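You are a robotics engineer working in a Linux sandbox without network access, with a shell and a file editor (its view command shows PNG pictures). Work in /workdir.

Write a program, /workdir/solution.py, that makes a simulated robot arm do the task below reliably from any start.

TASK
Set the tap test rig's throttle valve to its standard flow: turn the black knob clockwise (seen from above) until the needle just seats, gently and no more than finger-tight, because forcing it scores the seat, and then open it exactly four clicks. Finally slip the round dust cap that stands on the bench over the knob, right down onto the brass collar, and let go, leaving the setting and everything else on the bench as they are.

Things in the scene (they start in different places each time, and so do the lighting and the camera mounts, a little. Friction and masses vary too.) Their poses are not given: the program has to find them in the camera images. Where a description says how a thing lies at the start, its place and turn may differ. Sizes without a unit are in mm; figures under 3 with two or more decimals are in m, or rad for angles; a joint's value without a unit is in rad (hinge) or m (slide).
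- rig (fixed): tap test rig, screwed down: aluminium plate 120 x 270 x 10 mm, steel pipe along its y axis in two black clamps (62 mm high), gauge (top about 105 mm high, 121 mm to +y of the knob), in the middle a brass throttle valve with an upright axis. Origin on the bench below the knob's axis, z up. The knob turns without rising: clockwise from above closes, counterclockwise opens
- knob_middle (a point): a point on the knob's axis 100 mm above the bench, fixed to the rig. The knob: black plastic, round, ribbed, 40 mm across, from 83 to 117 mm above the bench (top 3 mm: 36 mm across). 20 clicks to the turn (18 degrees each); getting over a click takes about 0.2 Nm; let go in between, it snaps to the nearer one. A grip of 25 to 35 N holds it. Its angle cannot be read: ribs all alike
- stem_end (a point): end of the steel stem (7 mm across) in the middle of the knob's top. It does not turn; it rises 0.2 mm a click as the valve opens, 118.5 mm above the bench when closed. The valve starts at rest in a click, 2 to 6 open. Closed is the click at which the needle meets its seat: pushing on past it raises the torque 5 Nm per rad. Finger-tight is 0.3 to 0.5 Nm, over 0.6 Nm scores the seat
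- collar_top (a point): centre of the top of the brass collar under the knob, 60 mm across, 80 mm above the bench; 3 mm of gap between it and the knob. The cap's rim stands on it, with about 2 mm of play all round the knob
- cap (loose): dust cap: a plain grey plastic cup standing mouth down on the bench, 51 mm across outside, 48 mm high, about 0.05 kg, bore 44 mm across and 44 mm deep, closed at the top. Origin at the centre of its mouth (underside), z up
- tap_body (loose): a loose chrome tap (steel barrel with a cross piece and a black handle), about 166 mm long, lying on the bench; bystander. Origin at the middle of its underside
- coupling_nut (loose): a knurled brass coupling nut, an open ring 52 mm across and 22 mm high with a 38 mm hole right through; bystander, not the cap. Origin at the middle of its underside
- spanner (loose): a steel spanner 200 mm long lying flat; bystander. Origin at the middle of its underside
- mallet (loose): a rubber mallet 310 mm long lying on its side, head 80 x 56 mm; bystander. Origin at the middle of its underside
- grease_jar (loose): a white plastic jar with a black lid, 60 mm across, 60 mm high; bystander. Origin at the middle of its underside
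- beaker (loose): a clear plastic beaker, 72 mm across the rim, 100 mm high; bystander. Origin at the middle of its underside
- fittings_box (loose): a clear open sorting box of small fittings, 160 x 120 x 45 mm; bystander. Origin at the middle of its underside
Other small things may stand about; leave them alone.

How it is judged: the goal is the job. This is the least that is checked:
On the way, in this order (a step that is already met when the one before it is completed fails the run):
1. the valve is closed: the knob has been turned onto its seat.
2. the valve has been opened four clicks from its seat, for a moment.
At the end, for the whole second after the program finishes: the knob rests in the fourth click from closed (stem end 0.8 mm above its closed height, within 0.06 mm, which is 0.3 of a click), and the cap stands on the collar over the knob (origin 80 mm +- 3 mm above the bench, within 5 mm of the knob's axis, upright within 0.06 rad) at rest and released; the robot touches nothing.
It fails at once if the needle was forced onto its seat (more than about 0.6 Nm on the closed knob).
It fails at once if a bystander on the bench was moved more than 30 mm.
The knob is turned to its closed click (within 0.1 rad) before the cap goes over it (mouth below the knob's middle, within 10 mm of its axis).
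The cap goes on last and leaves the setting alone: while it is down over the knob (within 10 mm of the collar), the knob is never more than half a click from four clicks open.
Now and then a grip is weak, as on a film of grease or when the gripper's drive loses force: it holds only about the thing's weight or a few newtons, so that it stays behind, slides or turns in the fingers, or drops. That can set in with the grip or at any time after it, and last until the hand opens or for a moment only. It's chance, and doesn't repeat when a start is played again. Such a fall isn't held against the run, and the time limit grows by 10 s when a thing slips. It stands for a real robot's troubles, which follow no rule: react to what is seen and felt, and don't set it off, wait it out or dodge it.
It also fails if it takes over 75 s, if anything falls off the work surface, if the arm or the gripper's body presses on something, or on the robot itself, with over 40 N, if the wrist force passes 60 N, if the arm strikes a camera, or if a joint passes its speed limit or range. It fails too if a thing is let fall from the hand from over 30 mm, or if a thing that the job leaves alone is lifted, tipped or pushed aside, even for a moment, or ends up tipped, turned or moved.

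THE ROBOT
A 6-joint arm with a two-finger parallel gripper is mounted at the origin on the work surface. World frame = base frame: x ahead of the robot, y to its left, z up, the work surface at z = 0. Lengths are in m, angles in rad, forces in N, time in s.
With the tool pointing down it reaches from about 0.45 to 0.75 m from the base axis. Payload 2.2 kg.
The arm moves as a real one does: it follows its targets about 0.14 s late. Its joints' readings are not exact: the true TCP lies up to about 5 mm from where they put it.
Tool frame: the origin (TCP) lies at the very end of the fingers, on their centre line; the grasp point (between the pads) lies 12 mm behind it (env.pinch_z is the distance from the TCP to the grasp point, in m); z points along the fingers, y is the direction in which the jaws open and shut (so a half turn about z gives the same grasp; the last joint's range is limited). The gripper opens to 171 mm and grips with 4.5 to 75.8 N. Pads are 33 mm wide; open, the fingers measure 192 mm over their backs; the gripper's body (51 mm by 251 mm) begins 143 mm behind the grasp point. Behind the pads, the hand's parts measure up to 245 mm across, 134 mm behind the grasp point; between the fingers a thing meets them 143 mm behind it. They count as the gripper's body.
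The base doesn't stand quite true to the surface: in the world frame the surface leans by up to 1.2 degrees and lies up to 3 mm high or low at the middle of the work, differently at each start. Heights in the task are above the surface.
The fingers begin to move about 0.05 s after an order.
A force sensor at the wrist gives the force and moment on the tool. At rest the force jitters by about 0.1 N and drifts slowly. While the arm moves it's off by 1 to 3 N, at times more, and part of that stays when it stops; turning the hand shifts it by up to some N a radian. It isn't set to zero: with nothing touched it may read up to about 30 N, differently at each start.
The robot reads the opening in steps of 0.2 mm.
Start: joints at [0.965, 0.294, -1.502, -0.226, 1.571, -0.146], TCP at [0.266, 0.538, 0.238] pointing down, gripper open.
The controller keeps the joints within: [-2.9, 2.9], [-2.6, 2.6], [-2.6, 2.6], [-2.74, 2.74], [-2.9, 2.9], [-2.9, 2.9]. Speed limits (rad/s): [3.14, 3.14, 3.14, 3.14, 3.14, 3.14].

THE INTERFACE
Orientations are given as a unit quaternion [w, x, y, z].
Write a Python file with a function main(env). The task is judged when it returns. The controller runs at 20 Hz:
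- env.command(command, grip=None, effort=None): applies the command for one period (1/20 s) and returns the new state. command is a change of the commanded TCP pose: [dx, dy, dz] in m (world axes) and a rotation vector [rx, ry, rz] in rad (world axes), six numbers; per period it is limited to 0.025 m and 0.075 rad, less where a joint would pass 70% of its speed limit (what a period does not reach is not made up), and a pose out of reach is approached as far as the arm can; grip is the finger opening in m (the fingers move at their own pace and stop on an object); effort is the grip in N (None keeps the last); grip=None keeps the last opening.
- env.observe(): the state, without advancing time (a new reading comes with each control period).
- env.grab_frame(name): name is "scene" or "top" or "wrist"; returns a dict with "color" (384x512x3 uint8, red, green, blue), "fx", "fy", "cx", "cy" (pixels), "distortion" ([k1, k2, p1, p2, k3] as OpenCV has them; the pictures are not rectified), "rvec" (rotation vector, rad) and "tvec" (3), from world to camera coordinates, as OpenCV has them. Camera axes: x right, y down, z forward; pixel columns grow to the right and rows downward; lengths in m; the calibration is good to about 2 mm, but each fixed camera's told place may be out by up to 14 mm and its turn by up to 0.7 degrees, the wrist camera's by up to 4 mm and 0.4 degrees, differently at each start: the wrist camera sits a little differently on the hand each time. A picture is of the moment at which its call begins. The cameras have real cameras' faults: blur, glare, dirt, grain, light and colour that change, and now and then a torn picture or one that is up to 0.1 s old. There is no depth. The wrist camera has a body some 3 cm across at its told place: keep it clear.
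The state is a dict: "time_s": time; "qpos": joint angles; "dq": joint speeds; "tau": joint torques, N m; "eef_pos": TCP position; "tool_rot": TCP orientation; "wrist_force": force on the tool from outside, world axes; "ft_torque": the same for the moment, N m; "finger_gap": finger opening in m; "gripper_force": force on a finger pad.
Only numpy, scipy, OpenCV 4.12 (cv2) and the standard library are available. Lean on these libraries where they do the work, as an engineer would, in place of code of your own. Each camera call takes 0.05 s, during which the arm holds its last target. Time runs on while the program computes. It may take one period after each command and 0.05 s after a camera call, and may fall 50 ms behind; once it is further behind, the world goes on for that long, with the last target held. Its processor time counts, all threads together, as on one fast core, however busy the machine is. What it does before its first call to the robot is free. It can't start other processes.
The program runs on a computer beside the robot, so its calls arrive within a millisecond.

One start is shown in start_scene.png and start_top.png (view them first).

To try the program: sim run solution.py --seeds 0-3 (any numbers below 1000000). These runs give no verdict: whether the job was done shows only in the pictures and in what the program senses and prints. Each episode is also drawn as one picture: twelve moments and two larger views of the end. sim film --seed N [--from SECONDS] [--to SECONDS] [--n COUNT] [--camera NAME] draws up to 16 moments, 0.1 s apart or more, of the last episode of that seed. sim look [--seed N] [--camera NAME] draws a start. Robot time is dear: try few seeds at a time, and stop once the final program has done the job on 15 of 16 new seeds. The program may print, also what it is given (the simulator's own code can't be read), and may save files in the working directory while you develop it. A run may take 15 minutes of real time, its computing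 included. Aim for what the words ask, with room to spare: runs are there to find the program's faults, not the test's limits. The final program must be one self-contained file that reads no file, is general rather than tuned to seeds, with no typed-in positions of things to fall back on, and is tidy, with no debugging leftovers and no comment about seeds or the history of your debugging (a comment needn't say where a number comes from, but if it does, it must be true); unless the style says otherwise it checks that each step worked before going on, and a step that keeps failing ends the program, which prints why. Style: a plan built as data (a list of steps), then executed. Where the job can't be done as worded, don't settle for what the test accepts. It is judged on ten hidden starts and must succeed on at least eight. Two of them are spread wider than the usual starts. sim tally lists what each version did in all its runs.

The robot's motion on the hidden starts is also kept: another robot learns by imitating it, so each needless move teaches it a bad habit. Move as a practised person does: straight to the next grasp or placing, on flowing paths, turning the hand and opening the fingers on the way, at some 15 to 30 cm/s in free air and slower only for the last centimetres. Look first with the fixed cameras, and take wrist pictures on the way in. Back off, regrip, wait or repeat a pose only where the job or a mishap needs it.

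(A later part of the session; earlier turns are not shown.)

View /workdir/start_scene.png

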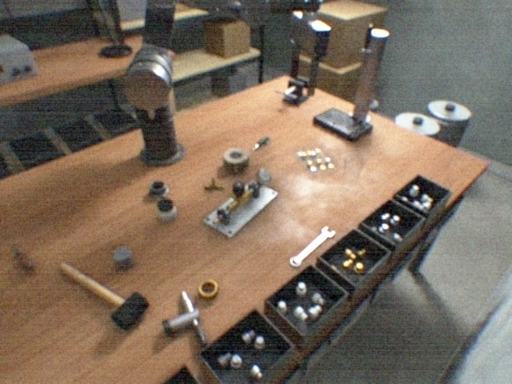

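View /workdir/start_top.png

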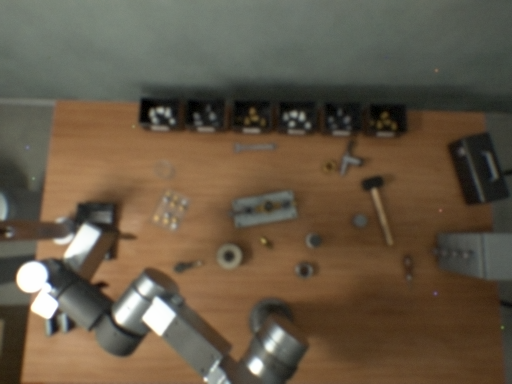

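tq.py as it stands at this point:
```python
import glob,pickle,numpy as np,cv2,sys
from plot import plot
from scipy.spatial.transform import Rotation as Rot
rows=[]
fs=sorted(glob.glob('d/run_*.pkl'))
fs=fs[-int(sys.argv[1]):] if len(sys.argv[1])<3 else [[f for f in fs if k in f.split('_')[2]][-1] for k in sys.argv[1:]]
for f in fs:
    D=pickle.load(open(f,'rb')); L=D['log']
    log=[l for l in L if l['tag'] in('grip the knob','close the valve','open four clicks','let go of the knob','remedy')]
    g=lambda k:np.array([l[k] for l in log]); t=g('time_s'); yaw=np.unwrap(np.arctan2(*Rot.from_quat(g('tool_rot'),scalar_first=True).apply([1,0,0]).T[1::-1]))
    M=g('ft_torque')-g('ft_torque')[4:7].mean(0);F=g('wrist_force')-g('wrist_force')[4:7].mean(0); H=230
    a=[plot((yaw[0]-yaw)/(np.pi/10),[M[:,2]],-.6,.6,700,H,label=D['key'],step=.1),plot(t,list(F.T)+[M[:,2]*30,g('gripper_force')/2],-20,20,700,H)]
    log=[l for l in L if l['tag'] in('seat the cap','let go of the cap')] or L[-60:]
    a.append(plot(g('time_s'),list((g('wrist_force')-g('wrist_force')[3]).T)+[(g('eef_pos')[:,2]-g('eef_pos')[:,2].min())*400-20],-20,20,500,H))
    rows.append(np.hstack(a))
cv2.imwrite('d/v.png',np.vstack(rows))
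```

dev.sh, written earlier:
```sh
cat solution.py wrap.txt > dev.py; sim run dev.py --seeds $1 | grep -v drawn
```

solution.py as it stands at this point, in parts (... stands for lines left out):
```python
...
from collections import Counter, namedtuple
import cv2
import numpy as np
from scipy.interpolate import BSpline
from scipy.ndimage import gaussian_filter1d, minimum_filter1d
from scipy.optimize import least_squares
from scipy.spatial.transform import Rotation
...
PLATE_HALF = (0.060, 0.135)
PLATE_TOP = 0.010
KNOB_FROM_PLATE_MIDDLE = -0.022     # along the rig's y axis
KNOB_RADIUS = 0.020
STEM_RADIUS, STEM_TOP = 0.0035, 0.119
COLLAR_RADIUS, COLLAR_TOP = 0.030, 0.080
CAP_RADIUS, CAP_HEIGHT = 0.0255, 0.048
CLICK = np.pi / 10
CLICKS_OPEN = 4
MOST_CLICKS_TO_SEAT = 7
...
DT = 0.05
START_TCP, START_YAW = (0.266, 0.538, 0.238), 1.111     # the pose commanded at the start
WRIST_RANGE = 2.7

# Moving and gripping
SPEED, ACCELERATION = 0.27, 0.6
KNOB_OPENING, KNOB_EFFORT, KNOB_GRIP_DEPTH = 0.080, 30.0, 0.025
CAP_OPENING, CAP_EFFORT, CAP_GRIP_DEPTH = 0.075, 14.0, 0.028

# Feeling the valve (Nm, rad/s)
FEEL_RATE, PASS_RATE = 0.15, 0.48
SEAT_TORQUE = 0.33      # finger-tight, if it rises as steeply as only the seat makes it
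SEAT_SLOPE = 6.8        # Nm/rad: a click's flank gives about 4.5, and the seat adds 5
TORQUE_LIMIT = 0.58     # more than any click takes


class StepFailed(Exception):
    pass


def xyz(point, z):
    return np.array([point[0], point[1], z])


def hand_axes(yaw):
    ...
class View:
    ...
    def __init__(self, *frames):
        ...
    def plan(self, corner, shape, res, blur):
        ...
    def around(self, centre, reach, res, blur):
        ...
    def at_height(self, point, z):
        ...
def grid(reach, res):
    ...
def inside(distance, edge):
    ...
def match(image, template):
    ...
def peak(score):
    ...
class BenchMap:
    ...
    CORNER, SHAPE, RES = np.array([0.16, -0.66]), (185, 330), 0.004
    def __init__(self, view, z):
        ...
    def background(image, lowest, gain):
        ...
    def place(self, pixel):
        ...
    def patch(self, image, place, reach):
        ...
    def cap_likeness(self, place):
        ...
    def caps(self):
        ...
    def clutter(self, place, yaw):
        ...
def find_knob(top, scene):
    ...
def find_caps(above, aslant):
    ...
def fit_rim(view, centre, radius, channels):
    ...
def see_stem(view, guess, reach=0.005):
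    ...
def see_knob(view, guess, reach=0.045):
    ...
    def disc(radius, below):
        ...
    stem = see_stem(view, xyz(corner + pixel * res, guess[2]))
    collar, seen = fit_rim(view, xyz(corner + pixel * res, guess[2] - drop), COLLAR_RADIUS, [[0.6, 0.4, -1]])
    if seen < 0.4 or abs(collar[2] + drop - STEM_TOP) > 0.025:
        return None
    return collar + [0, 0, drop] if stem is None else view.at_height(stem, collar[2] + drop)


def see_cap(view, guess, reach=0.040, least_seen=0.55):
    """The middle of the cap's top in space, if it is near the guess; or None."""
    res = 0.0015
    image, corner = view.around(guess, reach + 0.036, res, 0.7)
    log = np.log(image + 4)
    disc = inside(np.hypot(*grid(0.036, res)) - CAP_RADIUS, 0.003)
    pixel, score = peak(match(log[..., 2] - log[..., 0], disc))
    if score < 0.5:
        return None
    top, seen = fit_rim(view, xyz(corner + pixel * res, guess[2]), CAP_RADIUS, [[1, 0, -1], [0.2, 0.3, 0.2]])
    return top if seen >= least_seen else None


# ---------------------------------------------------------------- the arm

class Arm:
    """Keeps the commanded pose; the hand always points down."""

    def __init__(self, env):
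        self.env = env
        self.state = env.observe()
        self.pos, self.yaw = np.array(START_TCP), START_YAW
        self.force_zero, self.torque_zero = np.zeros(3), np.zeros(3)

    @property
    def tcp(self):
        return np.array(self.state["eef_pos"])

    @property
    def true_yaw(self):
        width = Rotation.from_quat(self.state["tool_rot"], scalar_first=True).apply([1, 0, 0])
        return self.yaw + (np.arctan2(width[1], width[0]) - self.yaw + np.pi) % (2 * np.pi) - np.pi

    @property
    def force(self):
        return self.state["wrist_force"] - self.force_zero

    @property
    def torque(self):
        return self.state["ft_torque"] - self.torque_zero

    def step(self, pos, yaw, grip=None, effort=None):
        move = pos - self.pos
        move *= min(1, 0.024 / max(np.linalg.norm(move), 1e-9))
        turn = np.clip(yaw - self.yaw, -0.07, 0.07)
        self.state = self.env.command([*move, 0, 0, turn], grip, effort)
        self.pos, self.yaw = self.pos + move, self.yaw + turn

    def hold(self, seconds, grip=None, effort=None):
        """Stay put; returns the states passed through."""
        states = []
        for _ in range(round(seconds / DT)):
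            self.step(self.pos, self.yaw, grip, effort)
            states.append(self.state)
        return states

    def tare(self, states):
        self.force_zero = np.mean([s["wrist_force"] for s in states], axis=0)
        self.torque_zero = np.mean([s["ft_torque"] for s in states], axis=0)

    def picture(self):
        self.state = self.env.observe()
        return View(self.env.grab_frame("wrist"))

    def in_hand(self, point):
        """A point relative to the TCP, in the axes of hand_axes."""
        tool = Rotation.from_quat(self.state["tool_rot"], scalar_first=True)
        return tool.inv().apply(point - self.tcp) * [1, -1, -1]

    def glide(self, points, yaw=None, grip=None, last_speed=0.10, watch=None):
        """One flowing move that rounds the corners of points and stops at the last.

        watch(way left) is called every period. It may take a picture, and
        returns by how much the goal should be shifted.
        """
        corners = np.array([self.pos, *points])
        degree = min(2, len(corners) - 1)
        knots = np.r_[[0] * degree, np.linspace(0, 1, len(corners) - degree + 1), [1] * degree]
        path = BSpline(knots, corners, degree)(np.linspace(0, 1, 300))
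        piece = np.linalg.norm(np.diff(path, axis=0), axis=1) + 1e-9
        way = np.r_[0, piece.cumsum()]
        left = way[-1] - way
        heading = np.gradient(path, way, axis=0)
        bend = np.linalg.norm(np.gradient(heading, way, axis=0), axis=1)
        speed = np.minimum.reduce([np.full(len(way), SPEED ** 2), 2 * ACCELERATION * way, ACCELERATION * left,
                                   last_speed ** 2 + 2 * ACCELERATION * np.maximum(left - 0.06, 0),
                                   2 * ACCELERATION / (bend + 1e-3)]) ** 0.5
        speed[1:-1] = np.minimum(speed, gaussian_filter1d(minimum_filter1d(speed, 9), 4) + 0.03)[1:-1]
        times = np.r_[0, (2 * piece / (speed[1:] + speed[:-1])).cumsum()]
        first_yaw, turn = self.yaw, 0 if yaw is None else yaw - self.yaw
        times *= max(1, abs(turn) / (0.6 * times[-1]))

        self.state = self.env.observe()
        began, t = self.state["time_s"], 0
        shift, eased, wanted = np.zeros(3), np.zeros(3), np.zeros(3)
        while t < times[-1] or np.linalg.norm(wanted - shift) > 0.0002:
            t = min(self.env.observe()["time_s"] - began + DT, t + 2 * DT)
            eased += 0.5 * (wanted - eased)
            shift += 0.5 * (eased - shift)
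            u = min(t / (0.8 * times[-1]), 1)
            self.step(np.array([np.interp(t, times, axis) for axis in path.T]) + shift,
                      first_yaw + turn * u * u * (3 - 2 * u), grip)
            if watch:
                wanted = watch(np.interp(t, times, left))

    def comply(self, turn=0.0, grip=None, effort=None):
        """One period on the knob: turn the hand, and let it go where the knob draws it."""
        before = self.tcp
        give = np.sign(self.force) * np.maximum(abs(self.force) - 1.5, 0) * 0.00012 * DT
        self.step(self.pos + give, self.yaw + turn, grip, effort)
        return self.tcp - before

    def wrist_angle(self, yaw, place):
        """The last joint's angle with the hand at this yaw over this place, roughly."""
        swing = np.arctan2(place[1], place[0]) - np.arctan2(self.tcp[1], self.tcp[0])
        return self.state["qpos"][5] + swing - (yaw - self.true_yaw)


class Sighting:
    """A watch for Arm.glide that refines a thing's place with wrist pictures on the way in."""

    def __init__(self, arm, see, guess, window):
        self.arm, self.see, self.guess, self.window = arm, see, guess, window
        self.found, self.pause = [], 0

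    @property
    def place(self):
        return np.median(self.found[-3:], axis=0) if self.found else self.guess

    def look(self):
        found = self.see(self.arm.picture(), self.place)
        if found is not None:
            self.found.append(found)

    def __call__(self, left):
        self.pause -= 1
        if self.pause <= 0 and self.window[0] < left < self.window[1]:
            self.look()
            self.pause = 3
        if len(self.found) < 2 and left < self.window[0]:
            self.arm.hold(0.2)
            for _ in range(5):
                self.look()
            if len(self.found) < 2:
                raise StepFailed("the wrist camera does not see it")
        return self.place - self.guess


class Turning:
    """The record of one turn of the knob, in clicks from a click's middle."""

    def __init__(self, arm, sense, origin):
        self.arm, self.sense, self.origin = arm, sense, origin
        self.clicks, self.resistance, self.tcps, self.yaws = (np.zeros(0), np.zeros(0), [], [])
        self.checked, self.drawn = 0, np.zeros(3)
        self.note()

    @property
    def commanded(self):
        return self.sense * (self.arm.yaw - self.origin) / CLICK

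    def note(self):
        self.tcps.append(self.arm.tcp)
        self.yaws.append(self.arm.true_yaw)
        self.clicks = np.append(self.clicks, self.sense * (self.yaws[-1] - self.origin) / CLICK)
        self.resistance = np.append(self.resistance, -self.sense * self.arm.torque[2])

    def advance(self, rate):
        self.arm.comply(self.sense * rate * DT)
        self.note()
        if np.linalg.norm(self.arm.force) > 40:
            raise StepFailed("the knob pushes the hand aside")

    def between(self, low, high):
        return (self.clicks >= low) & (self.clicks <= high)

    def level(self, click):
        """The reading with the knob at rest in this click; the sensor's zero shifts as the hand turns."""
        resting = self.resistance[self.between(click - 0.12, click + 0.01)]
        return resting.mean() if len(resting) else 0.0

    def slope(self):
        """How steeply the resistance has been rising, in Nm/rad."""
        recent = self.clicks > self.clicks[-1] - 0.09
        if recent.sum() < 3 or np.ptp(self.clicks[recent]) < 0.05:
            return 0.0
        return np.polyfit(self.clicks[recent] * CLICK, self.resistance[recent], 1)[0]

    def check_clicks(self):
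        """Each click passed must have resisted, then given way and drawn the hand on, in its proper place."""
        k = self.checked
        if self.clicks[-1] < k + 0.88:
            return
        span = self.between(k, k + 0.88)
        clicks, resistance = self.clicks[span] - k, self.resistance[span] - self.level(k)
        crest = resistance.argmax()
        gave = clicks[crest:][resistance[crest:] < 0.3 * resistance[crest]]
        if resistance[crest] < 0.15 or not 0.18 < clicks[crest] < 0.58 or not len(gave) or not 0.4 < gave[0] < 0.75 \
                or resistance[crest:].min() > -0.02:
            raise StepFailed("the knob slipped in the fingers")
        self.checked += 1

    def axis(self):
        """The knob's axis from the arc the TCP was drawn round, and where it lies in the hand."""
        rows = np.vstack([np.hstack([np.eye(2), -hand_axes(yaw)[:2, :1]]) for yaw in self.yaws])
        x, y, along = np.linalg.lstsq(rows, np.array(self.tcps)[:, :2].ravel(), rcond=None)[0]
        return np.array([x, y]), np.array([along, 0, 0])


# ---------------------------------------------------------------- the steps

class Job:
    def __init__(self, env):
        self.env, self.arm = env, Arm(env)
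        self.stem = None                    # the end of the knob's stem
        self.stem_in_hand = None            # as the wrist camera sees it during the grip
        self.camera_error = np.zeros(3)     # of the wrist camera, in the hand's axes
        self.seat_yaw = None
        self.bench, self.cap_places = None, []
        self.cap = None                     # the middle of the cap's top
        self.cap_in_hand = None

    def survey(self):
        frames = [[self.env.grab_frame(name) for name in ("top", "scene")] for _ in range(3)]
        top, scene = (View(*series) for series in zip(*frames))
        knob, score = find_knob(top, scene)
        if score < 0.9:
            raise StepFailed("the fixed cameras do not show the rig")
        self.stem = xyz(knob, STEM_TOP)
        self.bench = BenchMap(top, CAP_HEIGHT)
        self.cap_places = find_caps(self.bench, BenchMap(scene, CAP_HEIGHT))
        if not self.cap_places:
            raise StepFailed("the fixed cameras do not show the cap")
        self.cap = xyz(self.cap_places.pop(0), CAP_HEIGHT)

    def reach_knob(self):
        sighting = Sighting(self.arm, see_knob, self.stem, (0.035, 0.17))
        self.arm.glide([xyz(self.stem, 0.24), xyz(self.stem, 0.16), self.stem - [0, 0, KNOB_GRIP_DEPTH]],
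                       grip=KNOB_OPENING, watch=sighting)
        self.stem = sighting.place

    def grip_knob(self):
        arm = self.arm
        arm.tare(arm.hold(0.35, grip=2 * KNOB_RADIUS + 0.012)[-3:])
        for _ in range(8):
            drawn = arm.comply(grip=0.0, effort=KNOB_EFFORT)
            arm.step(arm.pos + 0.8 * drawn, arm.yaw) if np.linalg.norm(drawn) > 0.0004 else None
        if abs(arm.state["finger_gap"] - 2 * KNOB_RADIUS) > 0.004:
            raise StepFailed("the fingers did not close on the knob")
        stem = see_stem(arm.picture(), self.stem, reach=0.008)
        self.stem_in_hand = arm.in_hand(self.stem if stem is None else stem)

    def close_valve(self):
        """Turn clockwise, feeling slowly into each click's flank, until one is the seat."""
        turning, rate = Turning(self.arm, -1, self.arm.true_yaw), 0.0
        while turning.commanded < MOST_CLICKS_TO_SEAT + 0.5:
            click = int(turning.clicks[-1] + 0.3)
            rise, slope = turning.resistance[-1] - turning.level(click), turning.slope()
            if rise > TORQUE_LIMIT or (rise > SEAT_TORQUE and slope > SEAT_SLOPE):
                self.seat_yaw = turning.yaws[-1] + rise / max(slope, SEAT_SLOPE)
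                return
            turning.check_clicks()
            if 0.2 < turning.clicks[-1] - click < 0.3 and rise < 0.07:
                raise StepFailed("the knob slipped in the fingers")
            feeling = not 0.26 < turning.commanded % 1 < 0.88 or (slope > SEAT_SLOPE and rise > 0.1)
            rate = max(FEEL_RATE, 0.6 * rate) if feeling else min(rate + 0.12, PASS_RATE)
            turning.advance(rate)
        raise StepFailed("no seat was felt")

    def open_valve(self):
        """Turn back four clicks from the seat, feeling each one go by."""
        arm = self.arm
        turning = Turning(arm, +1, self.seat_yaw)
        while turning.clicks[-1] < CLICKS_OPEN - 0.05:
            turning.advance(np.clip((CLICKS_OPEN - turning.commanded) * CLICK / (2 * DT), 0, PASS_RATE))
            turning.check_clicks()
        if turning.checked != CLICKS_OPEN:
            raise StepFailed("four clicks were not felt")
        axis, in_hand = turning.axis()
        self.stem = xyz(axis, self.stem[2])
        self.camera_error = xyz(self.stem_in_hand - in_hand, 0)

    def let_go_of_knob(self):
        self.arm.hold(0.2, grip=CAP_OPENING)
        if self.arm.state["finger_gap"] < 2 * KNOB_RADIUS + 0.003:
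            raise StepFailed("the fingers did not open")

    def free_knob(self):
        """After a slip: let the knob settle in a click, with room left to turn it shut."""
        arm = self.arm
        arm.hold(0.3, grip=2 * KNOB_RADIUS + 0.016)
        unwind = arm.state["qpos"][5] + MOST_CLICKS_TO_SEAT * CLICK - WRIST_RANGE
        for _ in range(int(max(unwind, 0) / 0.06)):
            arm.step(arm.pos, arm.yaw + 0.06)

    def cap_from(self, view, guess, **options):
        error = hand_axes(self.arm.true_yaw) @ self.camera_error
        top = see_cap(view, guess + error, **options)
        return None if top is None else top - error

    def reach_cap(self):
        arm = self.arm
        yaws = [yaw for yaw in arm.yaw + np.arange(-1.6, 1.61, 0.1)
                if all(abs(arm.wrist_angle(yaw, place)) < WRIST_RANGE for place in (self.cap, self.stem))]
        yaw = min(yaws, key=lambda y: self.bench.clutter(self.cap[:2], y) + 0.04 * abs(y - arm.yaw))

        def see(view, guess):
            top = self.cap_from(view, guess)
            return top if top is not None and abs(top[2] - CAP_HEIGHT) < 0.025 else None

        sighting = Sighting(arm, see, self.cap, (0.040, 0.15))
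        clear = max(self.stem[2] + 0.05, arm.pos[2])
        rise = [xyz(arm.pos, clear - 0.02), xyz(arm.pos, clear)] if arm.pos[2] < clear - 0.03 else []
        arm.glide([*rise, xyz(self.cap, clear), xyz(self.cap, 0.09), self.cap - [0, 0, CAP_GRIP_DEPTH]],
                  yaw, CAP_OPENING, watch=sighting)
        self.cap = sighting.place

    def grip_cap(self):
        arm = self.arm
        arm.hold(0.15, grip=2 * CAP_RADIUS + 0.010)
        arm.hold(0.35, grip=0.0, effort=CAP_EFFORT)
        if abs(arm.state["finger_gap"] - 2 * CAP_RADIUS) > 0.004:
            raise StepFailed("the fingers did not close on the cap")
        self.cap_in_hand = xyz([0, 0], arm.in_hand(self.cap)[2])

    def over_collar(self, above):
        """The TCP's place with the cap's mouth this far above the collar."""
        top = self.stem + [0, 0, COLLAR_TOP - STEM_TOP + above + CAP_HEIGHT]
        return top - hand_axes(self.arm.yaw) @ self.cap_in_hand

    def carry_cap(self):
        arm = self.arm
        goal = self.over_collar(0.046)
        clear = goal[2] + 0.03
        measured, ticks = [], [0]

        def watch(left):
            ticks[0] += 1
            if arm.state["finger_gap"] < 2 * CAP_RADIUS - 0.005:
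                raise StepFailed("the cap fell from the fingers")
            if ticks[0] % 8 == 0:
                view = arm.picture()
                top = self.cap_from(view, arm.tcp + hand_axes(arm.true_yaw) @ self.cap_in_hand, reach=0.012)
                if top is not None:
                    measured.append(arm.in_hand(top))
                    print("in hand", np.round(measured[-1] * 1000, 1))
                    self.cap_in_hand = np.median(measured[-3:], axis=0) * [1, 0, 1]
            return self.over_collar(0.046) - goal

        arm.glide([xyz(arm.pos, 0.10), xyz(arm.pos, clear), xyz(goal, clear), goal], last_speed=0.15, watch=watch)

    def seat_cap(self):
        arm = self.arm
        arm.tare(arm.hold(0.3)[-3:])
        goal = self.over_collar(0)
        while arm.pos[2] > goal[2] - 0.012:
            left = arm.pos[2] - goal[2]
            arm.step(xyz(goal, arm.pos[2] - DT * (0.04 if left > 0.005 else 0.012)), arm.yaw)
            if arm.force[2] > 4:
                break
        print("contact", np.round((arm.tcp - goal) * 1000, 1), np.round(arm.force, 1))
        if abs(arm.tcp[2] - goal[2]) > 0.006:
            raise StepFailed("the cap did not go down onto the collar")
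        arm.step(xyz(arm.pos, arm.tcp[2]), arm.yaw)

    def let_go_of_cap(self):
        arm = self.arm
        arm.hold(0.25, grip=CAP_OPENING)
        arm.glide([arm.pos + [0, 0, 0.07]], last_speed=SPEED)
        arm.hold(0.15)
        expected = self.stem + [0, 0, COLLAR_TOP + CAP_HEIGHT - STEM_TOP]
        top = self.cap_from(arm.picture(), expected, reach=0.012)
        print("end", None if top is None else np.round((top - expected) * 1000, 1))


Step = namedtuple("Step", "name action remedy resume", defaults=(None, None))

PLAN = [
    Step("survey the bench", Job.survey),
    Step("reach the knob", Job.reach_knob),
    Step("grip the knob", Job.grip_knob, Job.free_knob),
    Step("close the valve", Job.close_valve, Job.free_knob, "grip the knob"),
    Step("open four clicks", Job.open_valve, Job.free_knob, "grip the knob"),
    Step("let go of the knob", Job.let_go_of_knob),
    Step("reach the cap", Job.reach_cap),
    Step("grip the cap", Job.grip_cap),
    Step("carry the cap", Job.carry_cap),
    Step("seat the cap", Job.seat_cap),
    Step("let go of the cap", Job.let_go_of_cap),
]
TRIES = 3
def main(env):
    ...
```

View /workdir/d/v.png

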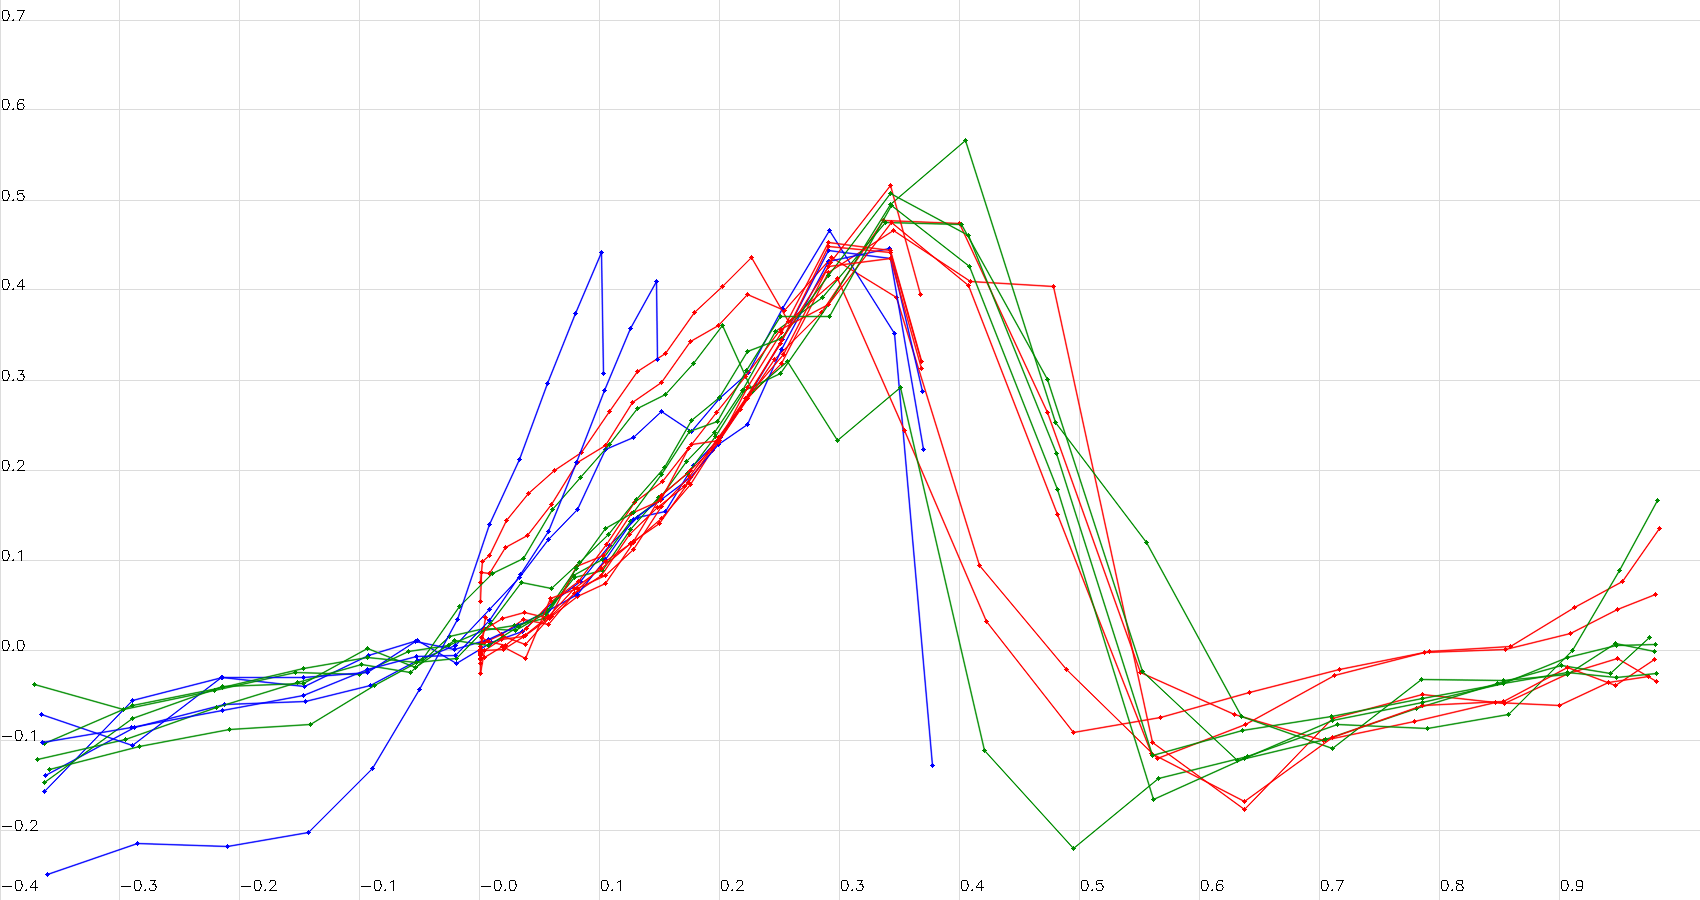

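```bash
cd /workdir; cat > v7.py <<'E'
import glob,pickle,numpy as np,cv2
ims=[]
for f in sorted(glob.glob('d/run_*.pkl'))[-4:]:
    D=pickle.load(open(f,'rb'))
    L=[l for l in D['log'] if l['tag'] in('grip the knob',)][:20]
    F=np.array([l['wrist_force'] for l in L]);M=np.array([l['ft_torque'] for l in L]);F-=F[4:7].mean(0);M-=M[4:7].mean(0)
    L=[l for l in D['log'] if l['tag'] in('seat the cap','let go of the cap')]
    if not L: continue
    F=np.array([l['wrist_force'] for l in L]);M=np.array([l['ft_torque'] for l in L]);F-=F[3:6].mean(0);M-=M[3:6].mean(0)
    for a,b in zip(F,M):
        if a[2]>4: print(a.round(1),b.round(2))
    P=[p for p in D['pics'] if p[3] in('carry the cap','let go of the cap')]
    ims.append(np.hstack([np.clip(p[1]['color'][60:300,100:420,::-1]*(110/p[1]['color'][:280].mean()),0,255).astype('u1') for p in (P[0],P[2],P[-2],P[-1])]))
cv2.imwrite('d/v.png',cv2.resize(np.vstack(ims),None,fx=1.4,fy=1.4))
E
python3 v7.py
```

View /workdir/d/v.png

```bash
cd /workdir; ls -t pics | head -4; cp pics/$(ls -t pics | grep _3.png | head -1) d/f.png
```

View /workdir/d/f.png

```text
[-1.6  0.5  5.5] [0.01 0.31 0.01]
[-2.1  0.3  9.1] [-0.03  0.68  0.02]
[ 0.6 -0.1  5.3] [ 0.01 -0.21  0.02]
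[-2.   0.1  6.1] [0.   0.61 0.  ]
[-8.6  0.4 16.1] [0.03 2.58 0.02]
[-5.9 -0.2 12.6] [-0.1   1.71  0.  ]
[-4.1 -2.   8.4] [-0.55  1.35 -0.05]
[-7.1 -3.2 13.8] [-0.96  2.31 -0.05]
[-6.  -3.1 12.3] [-0.88  2.05 -0.05]
```

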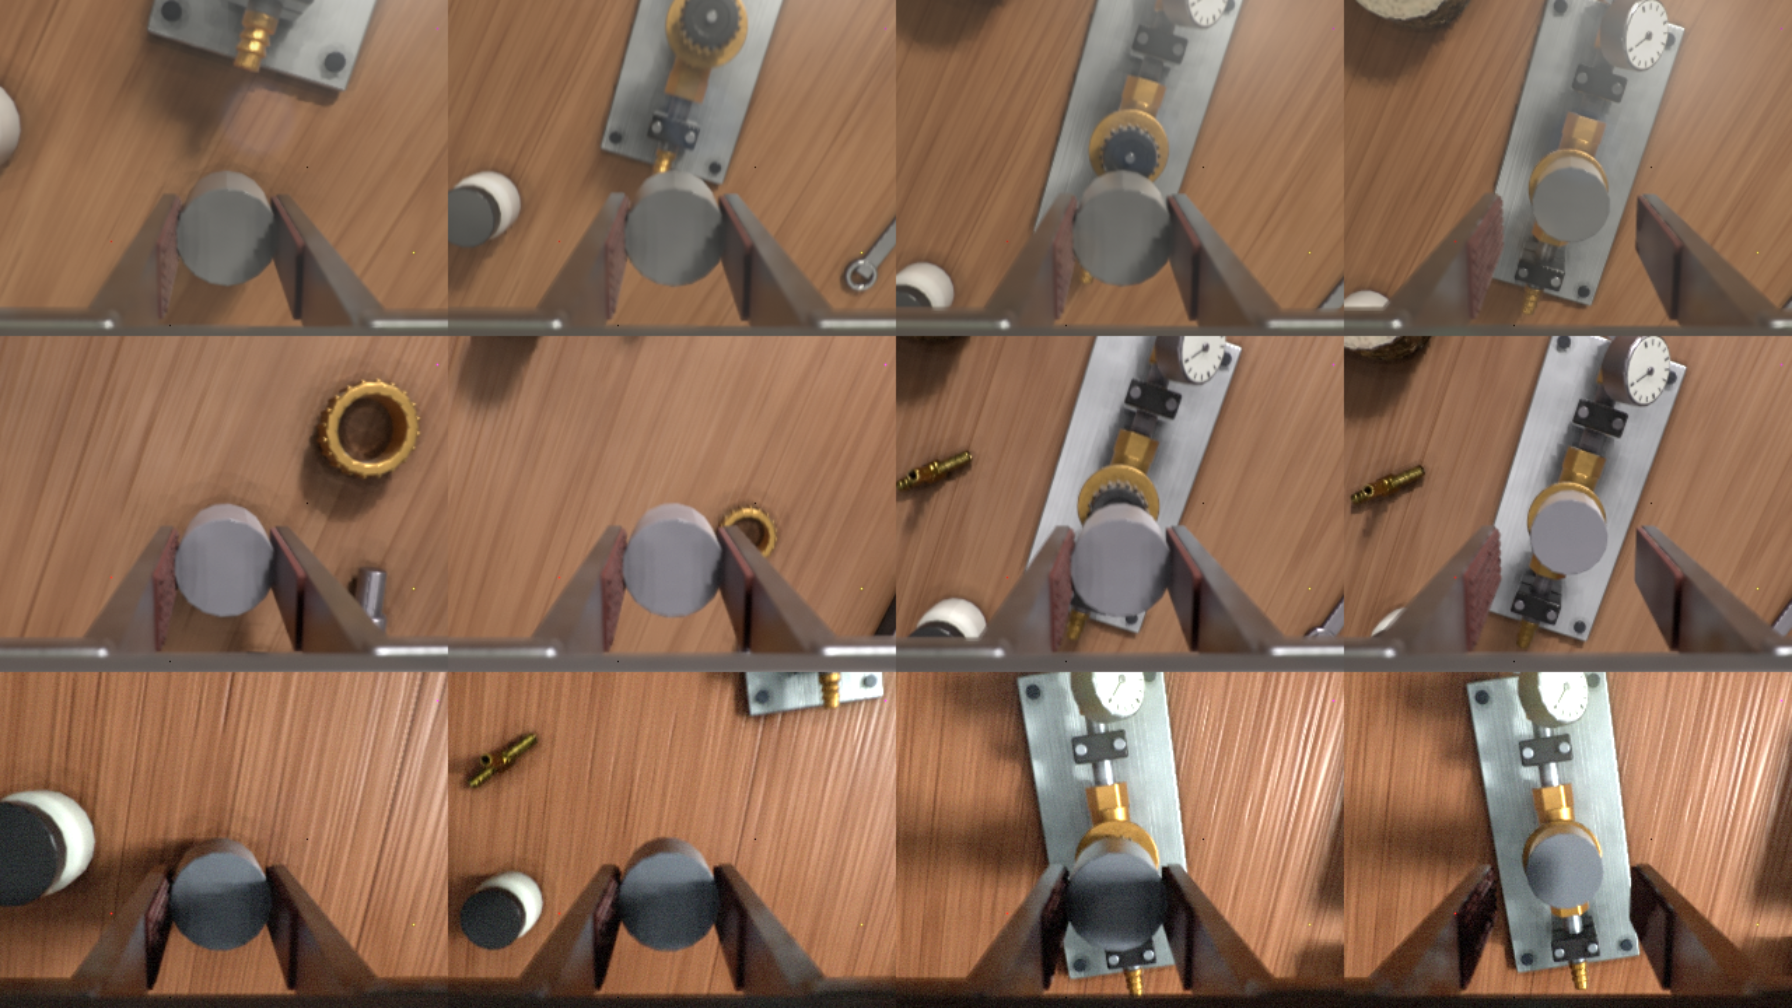

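```text
film_36_3.png
film_36_2.png
film_36_1.png
film_36_0.png
```

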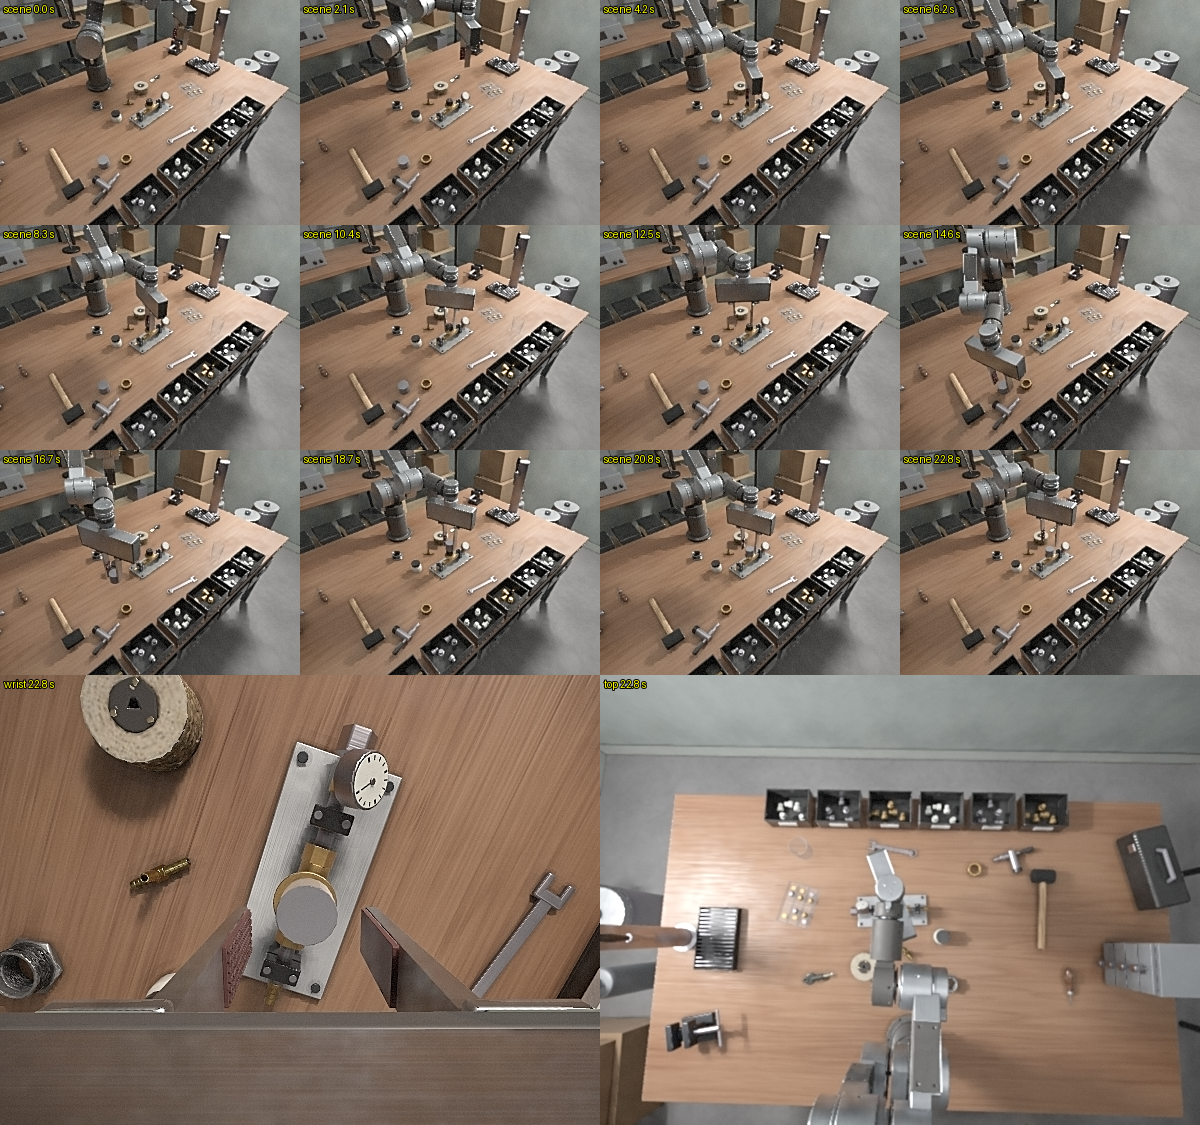

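```bash
cd /workdir; python3 - <<'E'
s=open('solution.py').read()
def between(a,b,new):
    global s
    i=s.index(a); j=s.index(b,i); s=s[:i]+new+s[j:]
between("FEEL_RATE, PASS","\n\nclass StepFailed",'''FEEL_RATE, PASS_RATE = 0.15, 0.48
DECIDING_TORQUE = 0.30      # by here a flank has shown how steep it is
SEAT_SLOPE = 7.2            # Nm/rad: a click's flank gives about 4.7, and the seat adds 5
CLICK_PHASE = 0.23          # of a click, where its flank reaches the deciding torque
TORQUE_LIMIT = 0.64         # more than any click takes in passing

SENSOR_ABOVE_TCP = 0.29
''')
between("def see_cap(","\n\n# ------",'''def see_cap(view, guess, reach=0.040):
    """The middle of the cap's top in space, if it is near the guess; or None."""
    res = 0.0012
    image, corner = view.around(guess, reach + 0.034, res, 0.8)
    log = np.log(image + 4)
    edges = np.sqrt(np.linalg.norm(np.gradient(log, axis=(0, 1)), axis=(0, 3)))
    from_rim = np.hypot(*grid(0.034, res)) - CAP_RADIUS
    grey = match(log[..., 2] - log[..., 0], inside(from_rim, 0.003))
    round_ = match(edges, inside(abs(from_rim) - 0.001, 0.002) - 0.3 * inside(from_rim + 0.003, 0.002))
    pixel, score = peak(round_ + 0.5 * grey)
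    if score < 0.35:
        return None
    top, seen = fit_rim(view, xyz(corner + pixel * res, guess[2]), CAP_RADIUS, [[1, 0, -1], [0.2, 0.3, 0.2]])
    return top if seen >= 0.5 else None
''')
between("    def comply(","    def wrist_angle",'''    def comply(self, turn=0.0, grip=None, effort=None):
        """One period on the knob: turn the hand, and let it go where the knob draws it."""
        give = np.sign(self.force) * np.maximum(abs(self.force) - 1.5, 0) * 0.00012 * DT
        self.step(self.pos + give + 0.8 * self.moved, self.yaw + turn, grip, effort)
        if np.linalg.norm(self.force) > 45:
            raise StepFailed("the knob pushes the hand aside")

''')
s=s.replace('''        self.state = self.env.command([*move, 0, 0, turn], grip, effort)
        self.pos, self.yaw = self.pos + move, self.yaw + turn
''','''        before = self.tcp
        self.state = self.env.command([*move, 0, 0, turn], grip, effort)
        self.pos, self.yaw, self.moved = self.pos + move, self.yaw + turn, self.tcp - before
''').replace('''START_YAW
        self.force_zero''','''START_YAW
        self.moved = np.zeros(3)
        self.force_zero''')
between("class Turning:","\n\n# ------",'''class Turning:
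    """One turn of the gripped knob. Places are in clicks from origin, a yaw at which it rests in a click."""

    def __init__(self, arm, sense, origin):
        self.arm, self.sense, self.origin = arm, sense, origin
        self.rate, self.record = 0.0, []
        self.note()

    def note(self):
        self.record.append([self.arm.true_yaw, -self.sense * self.arm.torque[2], *self.arm.tcp[:2]])
        self.yaws, self.resistance = np.array(self.record)[:, :2].T

    @property
    def clicks(self):
        return self.sense * (self.yaws - self.origin) / CLICK

    @property
    def commanded(self):
        return self.sense * (self.arm.yaw - self.origin) / CLICK

    def advance(self, rate):
        self.rate = np.clip(rate, 0.55 * self.rate, self.rate + 0.12)
        self.arm.comply(self.sense * self.rate * DT)
        self.note()

    def between(self, low, high):
        return (self.clicks >= low) & (self.clicks <= high)

    def level(self, click):
        """The reading at rest in this click, since the sensor's zero shifts as the hand turns."""
        resting = self.resistance[self.between(click - 0.22, click + 0.01)]
        return np.median(resting) + 0.015 if click and len(resting) else 0.0

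    def feel_flank(self, click):
        """Creep up the flank beyond this click. Returns the rise in torque and its slope in Nm/rad."""
        while True:
            rise = self.resistance - self.level(click)
            past = self.clicks[-1] - click
            crest = rise[self.between(click, click + 1)].max(initial=0)
            if rise[-1] > DECIDING_TORQUE:
                foot = max([0, *np.flatnonzero(rise < 0.06)])
                foot = min(foot, len(rise) - 3)
                if foot >= 0 and np.ptp(self.yaws[foot:]) > 0.01:
                    return rise[-1], np.polyfit(self.clicks[foot:] * CLICK, rise[foot:], 1)[0]
            if rise[-1] > TORQUE_LIMIT:
                return rise[-1], 2 * SEAT_SLOPE
            if crest > 0.17 and rise[-1] < -0.04:
                return rise[-1], 0.0
            if past > (0.45 if crest < 0.15 else 0.75):
                raise StepFailed("the knob slipped in the fingers")
            self.advance(FEEL_RATE)

    def felt_click(self, click, level):
        """Whether the knob resisted, gave way and drew the hand on, each in its proper place."""
        span = self.between(click, click + 0.9)
        places, rise = self.clicks[span] - click, self.resistance[span] - level
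        crest = rise.argmax()
        gave = places[crest:][rise[crest:] < 0.3 * rise[crest]]
        return (rise[crest] > 0.15 and 0.2 < places[crest] < 0.6 and len(gave) > 0 and 0.42 < gave[0] < 0.78
                and rise[crest:].min() < -0.02)

    def axis(self):
        """The knob's axis, from the arc that the TCP was drawn round, and where it lies in the hand."""
        rows = np.vstack([np.hstack([np.eye(2), -hand_axes(yaw)[:2, :1]]) for yaw in self.yaws])
        x, y, along = np.linalg.lstsq(rows, np.array(self.record)[:, 2:].ravel(), rcond=None)[0]
        return np.array([x, y]), np.array([along, 0, 0])
''')
between("    def reach_knob","    def let_go_of_knob",'''    def reach_knob(self):
        """The jaws go across the arm's reach, the way in which the arm gives most."""
        sighting = Sighting(self.arm, see_knob, self.stem, (0.035, 0.17))
        self.arm.glide([xyz(self.stem, 0.24), xyz(self.stem, 0.16), self.stem - [0, 0, KNOB_GRIP_DEPTH]],
                       np.arctan2(self.stem[1], self.stem[0]), KNOB_OPENING, watch=sighting)
        self.stem = sighting.place

    def grip_knob(self):
        arm = self.arm
        arm.tare(arm.hold(0.35, grip=2 * KNOB_RADIUS + 0.013)[-3:])
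        for opening in (0.011, 0.008, 0.005, 0.003, 0.001, -0.002):
            arm.comply(grip=2 * KNOB_RADIUS + opening, effort=KNOB_EFFORT)
        for _ in range(4):
            arm.comply(grip=0.0)
        if abs(arm.state["finger_gap"] - 2 * KNOB_RADIUS) > 0.004:
            raise StepFailed("the fingers did not close on the knob")

    def close_valve(self):
        """Turn clockwise click by click, feeling slowly into each flank, until one is steep enough to be the seat."""
        turning = Turning(self.arm, -1, self.arm.true_yaw)
        for click in range(MOST_CLICKS_TO_SEAT + 1):
            rise, slope = turning.feel_flank(click)
            if slope > SEAT_SLOPE:
                self.seat_yaw = turning.yaws[-1] + rise / max(slope, 9.0)
                self.seat_level = turning.resistance[-1] - rise
                return
            level = turning.resistance[-1] - rise
            if rise > 0:
                turning.origin = turning.yaws[-1] + (click + CLICK_PHASE) * CLICK + (rise - DECIDING_TORQUE) / 4.7
            while turning.commanded < click + 0.86:
                rise = turning.resistance[-1] - level
                if rise > TORQUE_LIMIT or (rise > 0.15 and turning.clicks[-1] > click + 0.65):
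                    raise StepFailed("the knob did not give way where a click should")
                turning.advance(PASS_RATE)
        raise StepFailed("no seat was felt")

    def open_valve(self):
        """Turn back four clicks from the seat, feeling each one go by."""
        arm = self.arm
        turning = Turning(arm, +1, self.seat_yaw)
        turning.rate = PASS_RATE
        for click in range(CLICKS_OPEN):
            while turning.clicks[-1] < click + 0.9:
                turning.advance(np.clip((CLICKS_OPEN + 0.03 - turning.commanded) * CLICK / (2 * DT), 0.03, PASS_RATE))
            if not turning.felt_click(click, turning.level(click) if click else -self.seat_level):
                raise StepFailed("the knob slipped in the fingers")
        axis, in_hand = turning.axis()
        self.stem = xyz(axis, self.stem[2])
        stem = see_stem(arm.picture(), self.stem, reach=0.008)
        if stem is not None:
            self.camera_error = xyz(arm.in_hand(stem) - in_hand, 0)

''')
s=s.replace('''        self.stem_in_hand = None            # as the wrist camera sees it during the grip
''','').replace("self.seat_yaw = None","self.seat_yaw, self.seat_level = None, 0.0")
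open('solution.py','w').write(s)
E
cat > v8.py <<'E'
import glob,pickle,numpy as np,sys,time
from solution import *
np.set_printoptions(precision=1,suppress=True)
for f in sorted(glob.glob('d/run_*.pkl'))[-int(sys.argv[1]):]:
    D=pickle.load(open(f,'rb')); J=D['job']; print(D['key'])
    for n,fr,st,tag in D['pics']:
        if 'cap' not in tag: continue
        g=J['cap'] if tag=='reach the cap' else st['eef_pos']+[0,0,.028] if tag!='let go of the cap' else J['stem']+[0,0,.009]
        t=time.time();p=see_cap(View(fr),g,.04 if tag=='reach the cap' else .012); print('  ',tag,None if p is None else (p-g)*1000,round(time.time()-t,3))
E
python3 v8.py 3; sh dev.sh 0-3; python3 tq.py 4
```

View /workdir/d/v.png

```text
8476
   reach the cap [ 2.3 -0.2 -0.6] 0.018
   reach the cap [ 2.5 -0.4 -1.1] 0.006
   reach the cap [ 2.3 -0.3  0.2] 0.005
   reach the cap [ 2.2 -0.4  0.5] 0.005
   carry the cap [ 2.3 -0.1 -0.8] 0.005
   carry the cap [ 2.   0.1 -0.4] 0.005
   carry the cap [2.  0.  0.4] 0.005
   carry the cap [ 2.4 -0.5 -1.2] 0.005
   let go of the cap [ 4.2 -0.2 -2.5] 0.005
44431
   reach the cap [-0.1  1.5  0.6] 0.006
   reach the cap [ 0.1  1.2 -0.2] 0.004
   reach the cap [ 0.1  1.1 -0.2] 0.005
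   reach the cap [0.1 1.3 0.5] 0.004
   carry the cap [ 0.6  1.3 -2.2] 0.005
   carry the cap [ 0.4  1.5 -1.9] 0.005
   carry the cap [ 0.4  1.6 -0.8] 0.006
   carry the cap [ 0.4  1.5 -1. ] 0.005
   carry the cap [ 0.4  1.6 -0.8] 0.005
   carry the cap [ 0.6  1.3 -1.8] 0.005
   let go of the cap [1.9 1.2 0.1] 0.005
5169
   reach the cap [-1.6  1.5 -0.3] 0.006
   reach the cap [-1.5  1.1 -1.6] 0.005
   reach the cap [-1.6  1.6 -0. ] 0.005
   reach the cap [-1.7  1.7  0.5] 0.005
   carry the cap [-1.5  2.4 -1.1] 0.005
   carry the cap [-1.8  2.9  0.2] 0.005
   carry the cap [-1.7  2.9  0.8] 0.005
   carry the cap [-1.7  2.7  0.6] 0.005
   carry the cap [-1.5  2.7  0.3] 0.005
   carry the cap [-1.7  2.9  0.9] 0.005
   let go of the cap [-0.4  0.6 -7.3] 0.005
seed 0: ran (27.77 s, 0.12 s of it while the program computed)
  peaks (forces smoothed over 0.04 s; joint_speed as a share of its limit): {'wrist_N': 9.96, 'joint_speed': 0.43}
  printed:
    in hand [-1.6 -0.  25.6]
    in hand [-1.5 -0.1 25.7]
    in hand [-1.2 -0.1 26.8]
    in hand [-1.2 -0.1 26.9]
    in hand [-1.4 -0.1 26.5]
    in hand [-1.4 -0.1 26.5]
    in hand [-1.5 -0.1 26.2]
    contact [ 1.1 -0.2 -2.3] [-0.9 -0.6  4.3]
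    end [ 1.6  0.1 -3.9]
    Done: the valve is four clicks open and the cap is on.
    key 56524 camerr [-0.9 -2.2  0. ] stem [0.5919 0.1748 0.1255] cap [ 0.387 -0.254  0.047]
seed 1: ran (23.11 s, 0.16 s of it while the program computed)
  peaks (forces smoothed over 0.04 s; joint_speed as a share of its limit): {'wrist_N': 13.36, 'joint_speed': 0.43}
  printed:
    in hand [-0.9  0.1 25.7]
    in hand [-0.8  0.1 26.2]
    in hand [-0.7  0.1 27.2]
    in hand [-0.7  0.  27.1]
    in hand [-1.   0.1 26.2]
    in hand [-0.9  0.1 26.2]
    contact [ 0.3 -0.3 -4.9] [-3.  -1.1  5. ]
    end [ 0.3  0.4 -0.3]
    Done: the valve is four clicks open and the cap is on.
    key 5169 camerr [1.7 1.3 0. ] stem [0.5552 0.2373 0.1224] cap [ 0.454 -0.11   0.049]
seed 2: ran (20.57 s, 0.12 s of it while the program computed)
  peaks (forces smoothed over 0.04 s; joint_speed as a share of its limit): {'wrist_N': 10.18, 'joint_speed': 0.37}
  printed:
    in hand [-0.6 -0.2 20.3]
    in hand [-1.  -0.3 19.5]
    in hand [-1.6 -0.5 19.1]
    in hand [-1.5 -0.4 19.2]
    contact [  0.5  -0.3 -10. ] [ 0.3 -0.2  0.7]
    18.7 s, seat the cap: the cap did not go down onto the collar
    contact [  0.2  -0.3 -11.8] [ 0.1  0.2 -0.1]
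    19.0 s, seat the cap: the cap did not go down onto the collar
    contact [  0.3  -0.2 -11.7] [ 0.  -0.3 -0.2]
    19.3 s, seat the cap: the cap did not go down onto the collar
    Giving up.
    key 8476 camerr [-0.6 -1.9  0. ] stem [0.4657 0.085  0.1208] cap [ 0.525 -0.117  0.042]
seed 3: ran (22.32 s, 0.12 s of it while the program computed)
  peaks (forces smoothed over 0.04 s; joint_speed as a share of its limit): {'wrist_N': 17.61, 'joint_speed': 0.31}
  printed:
    in hand [ 0.6 -0.1 27.1]
    in hand [ 0.4 -0.2 27.1]
    in hand [ 0.5 -0.1 28.2]
    in hand [ 0.6 -0.2 28.3]
    in hand [ 0.5 -0.2 27.9]
    in hand [ 0.6 -0.1 28.4]
    contact [ 1.3 -0.4 -0.8] [-1.8  0.2  6.7]
    end [ 1.3 -0.  -1.1]
    Done: the valve is four clicks open and the cap is on.
    key 44431 camerr [ 1.  -0.8  0. ] stem [0.4825 0.0706 0.1173] cap [ 0.605 -0.331  0.044]
4 run
```

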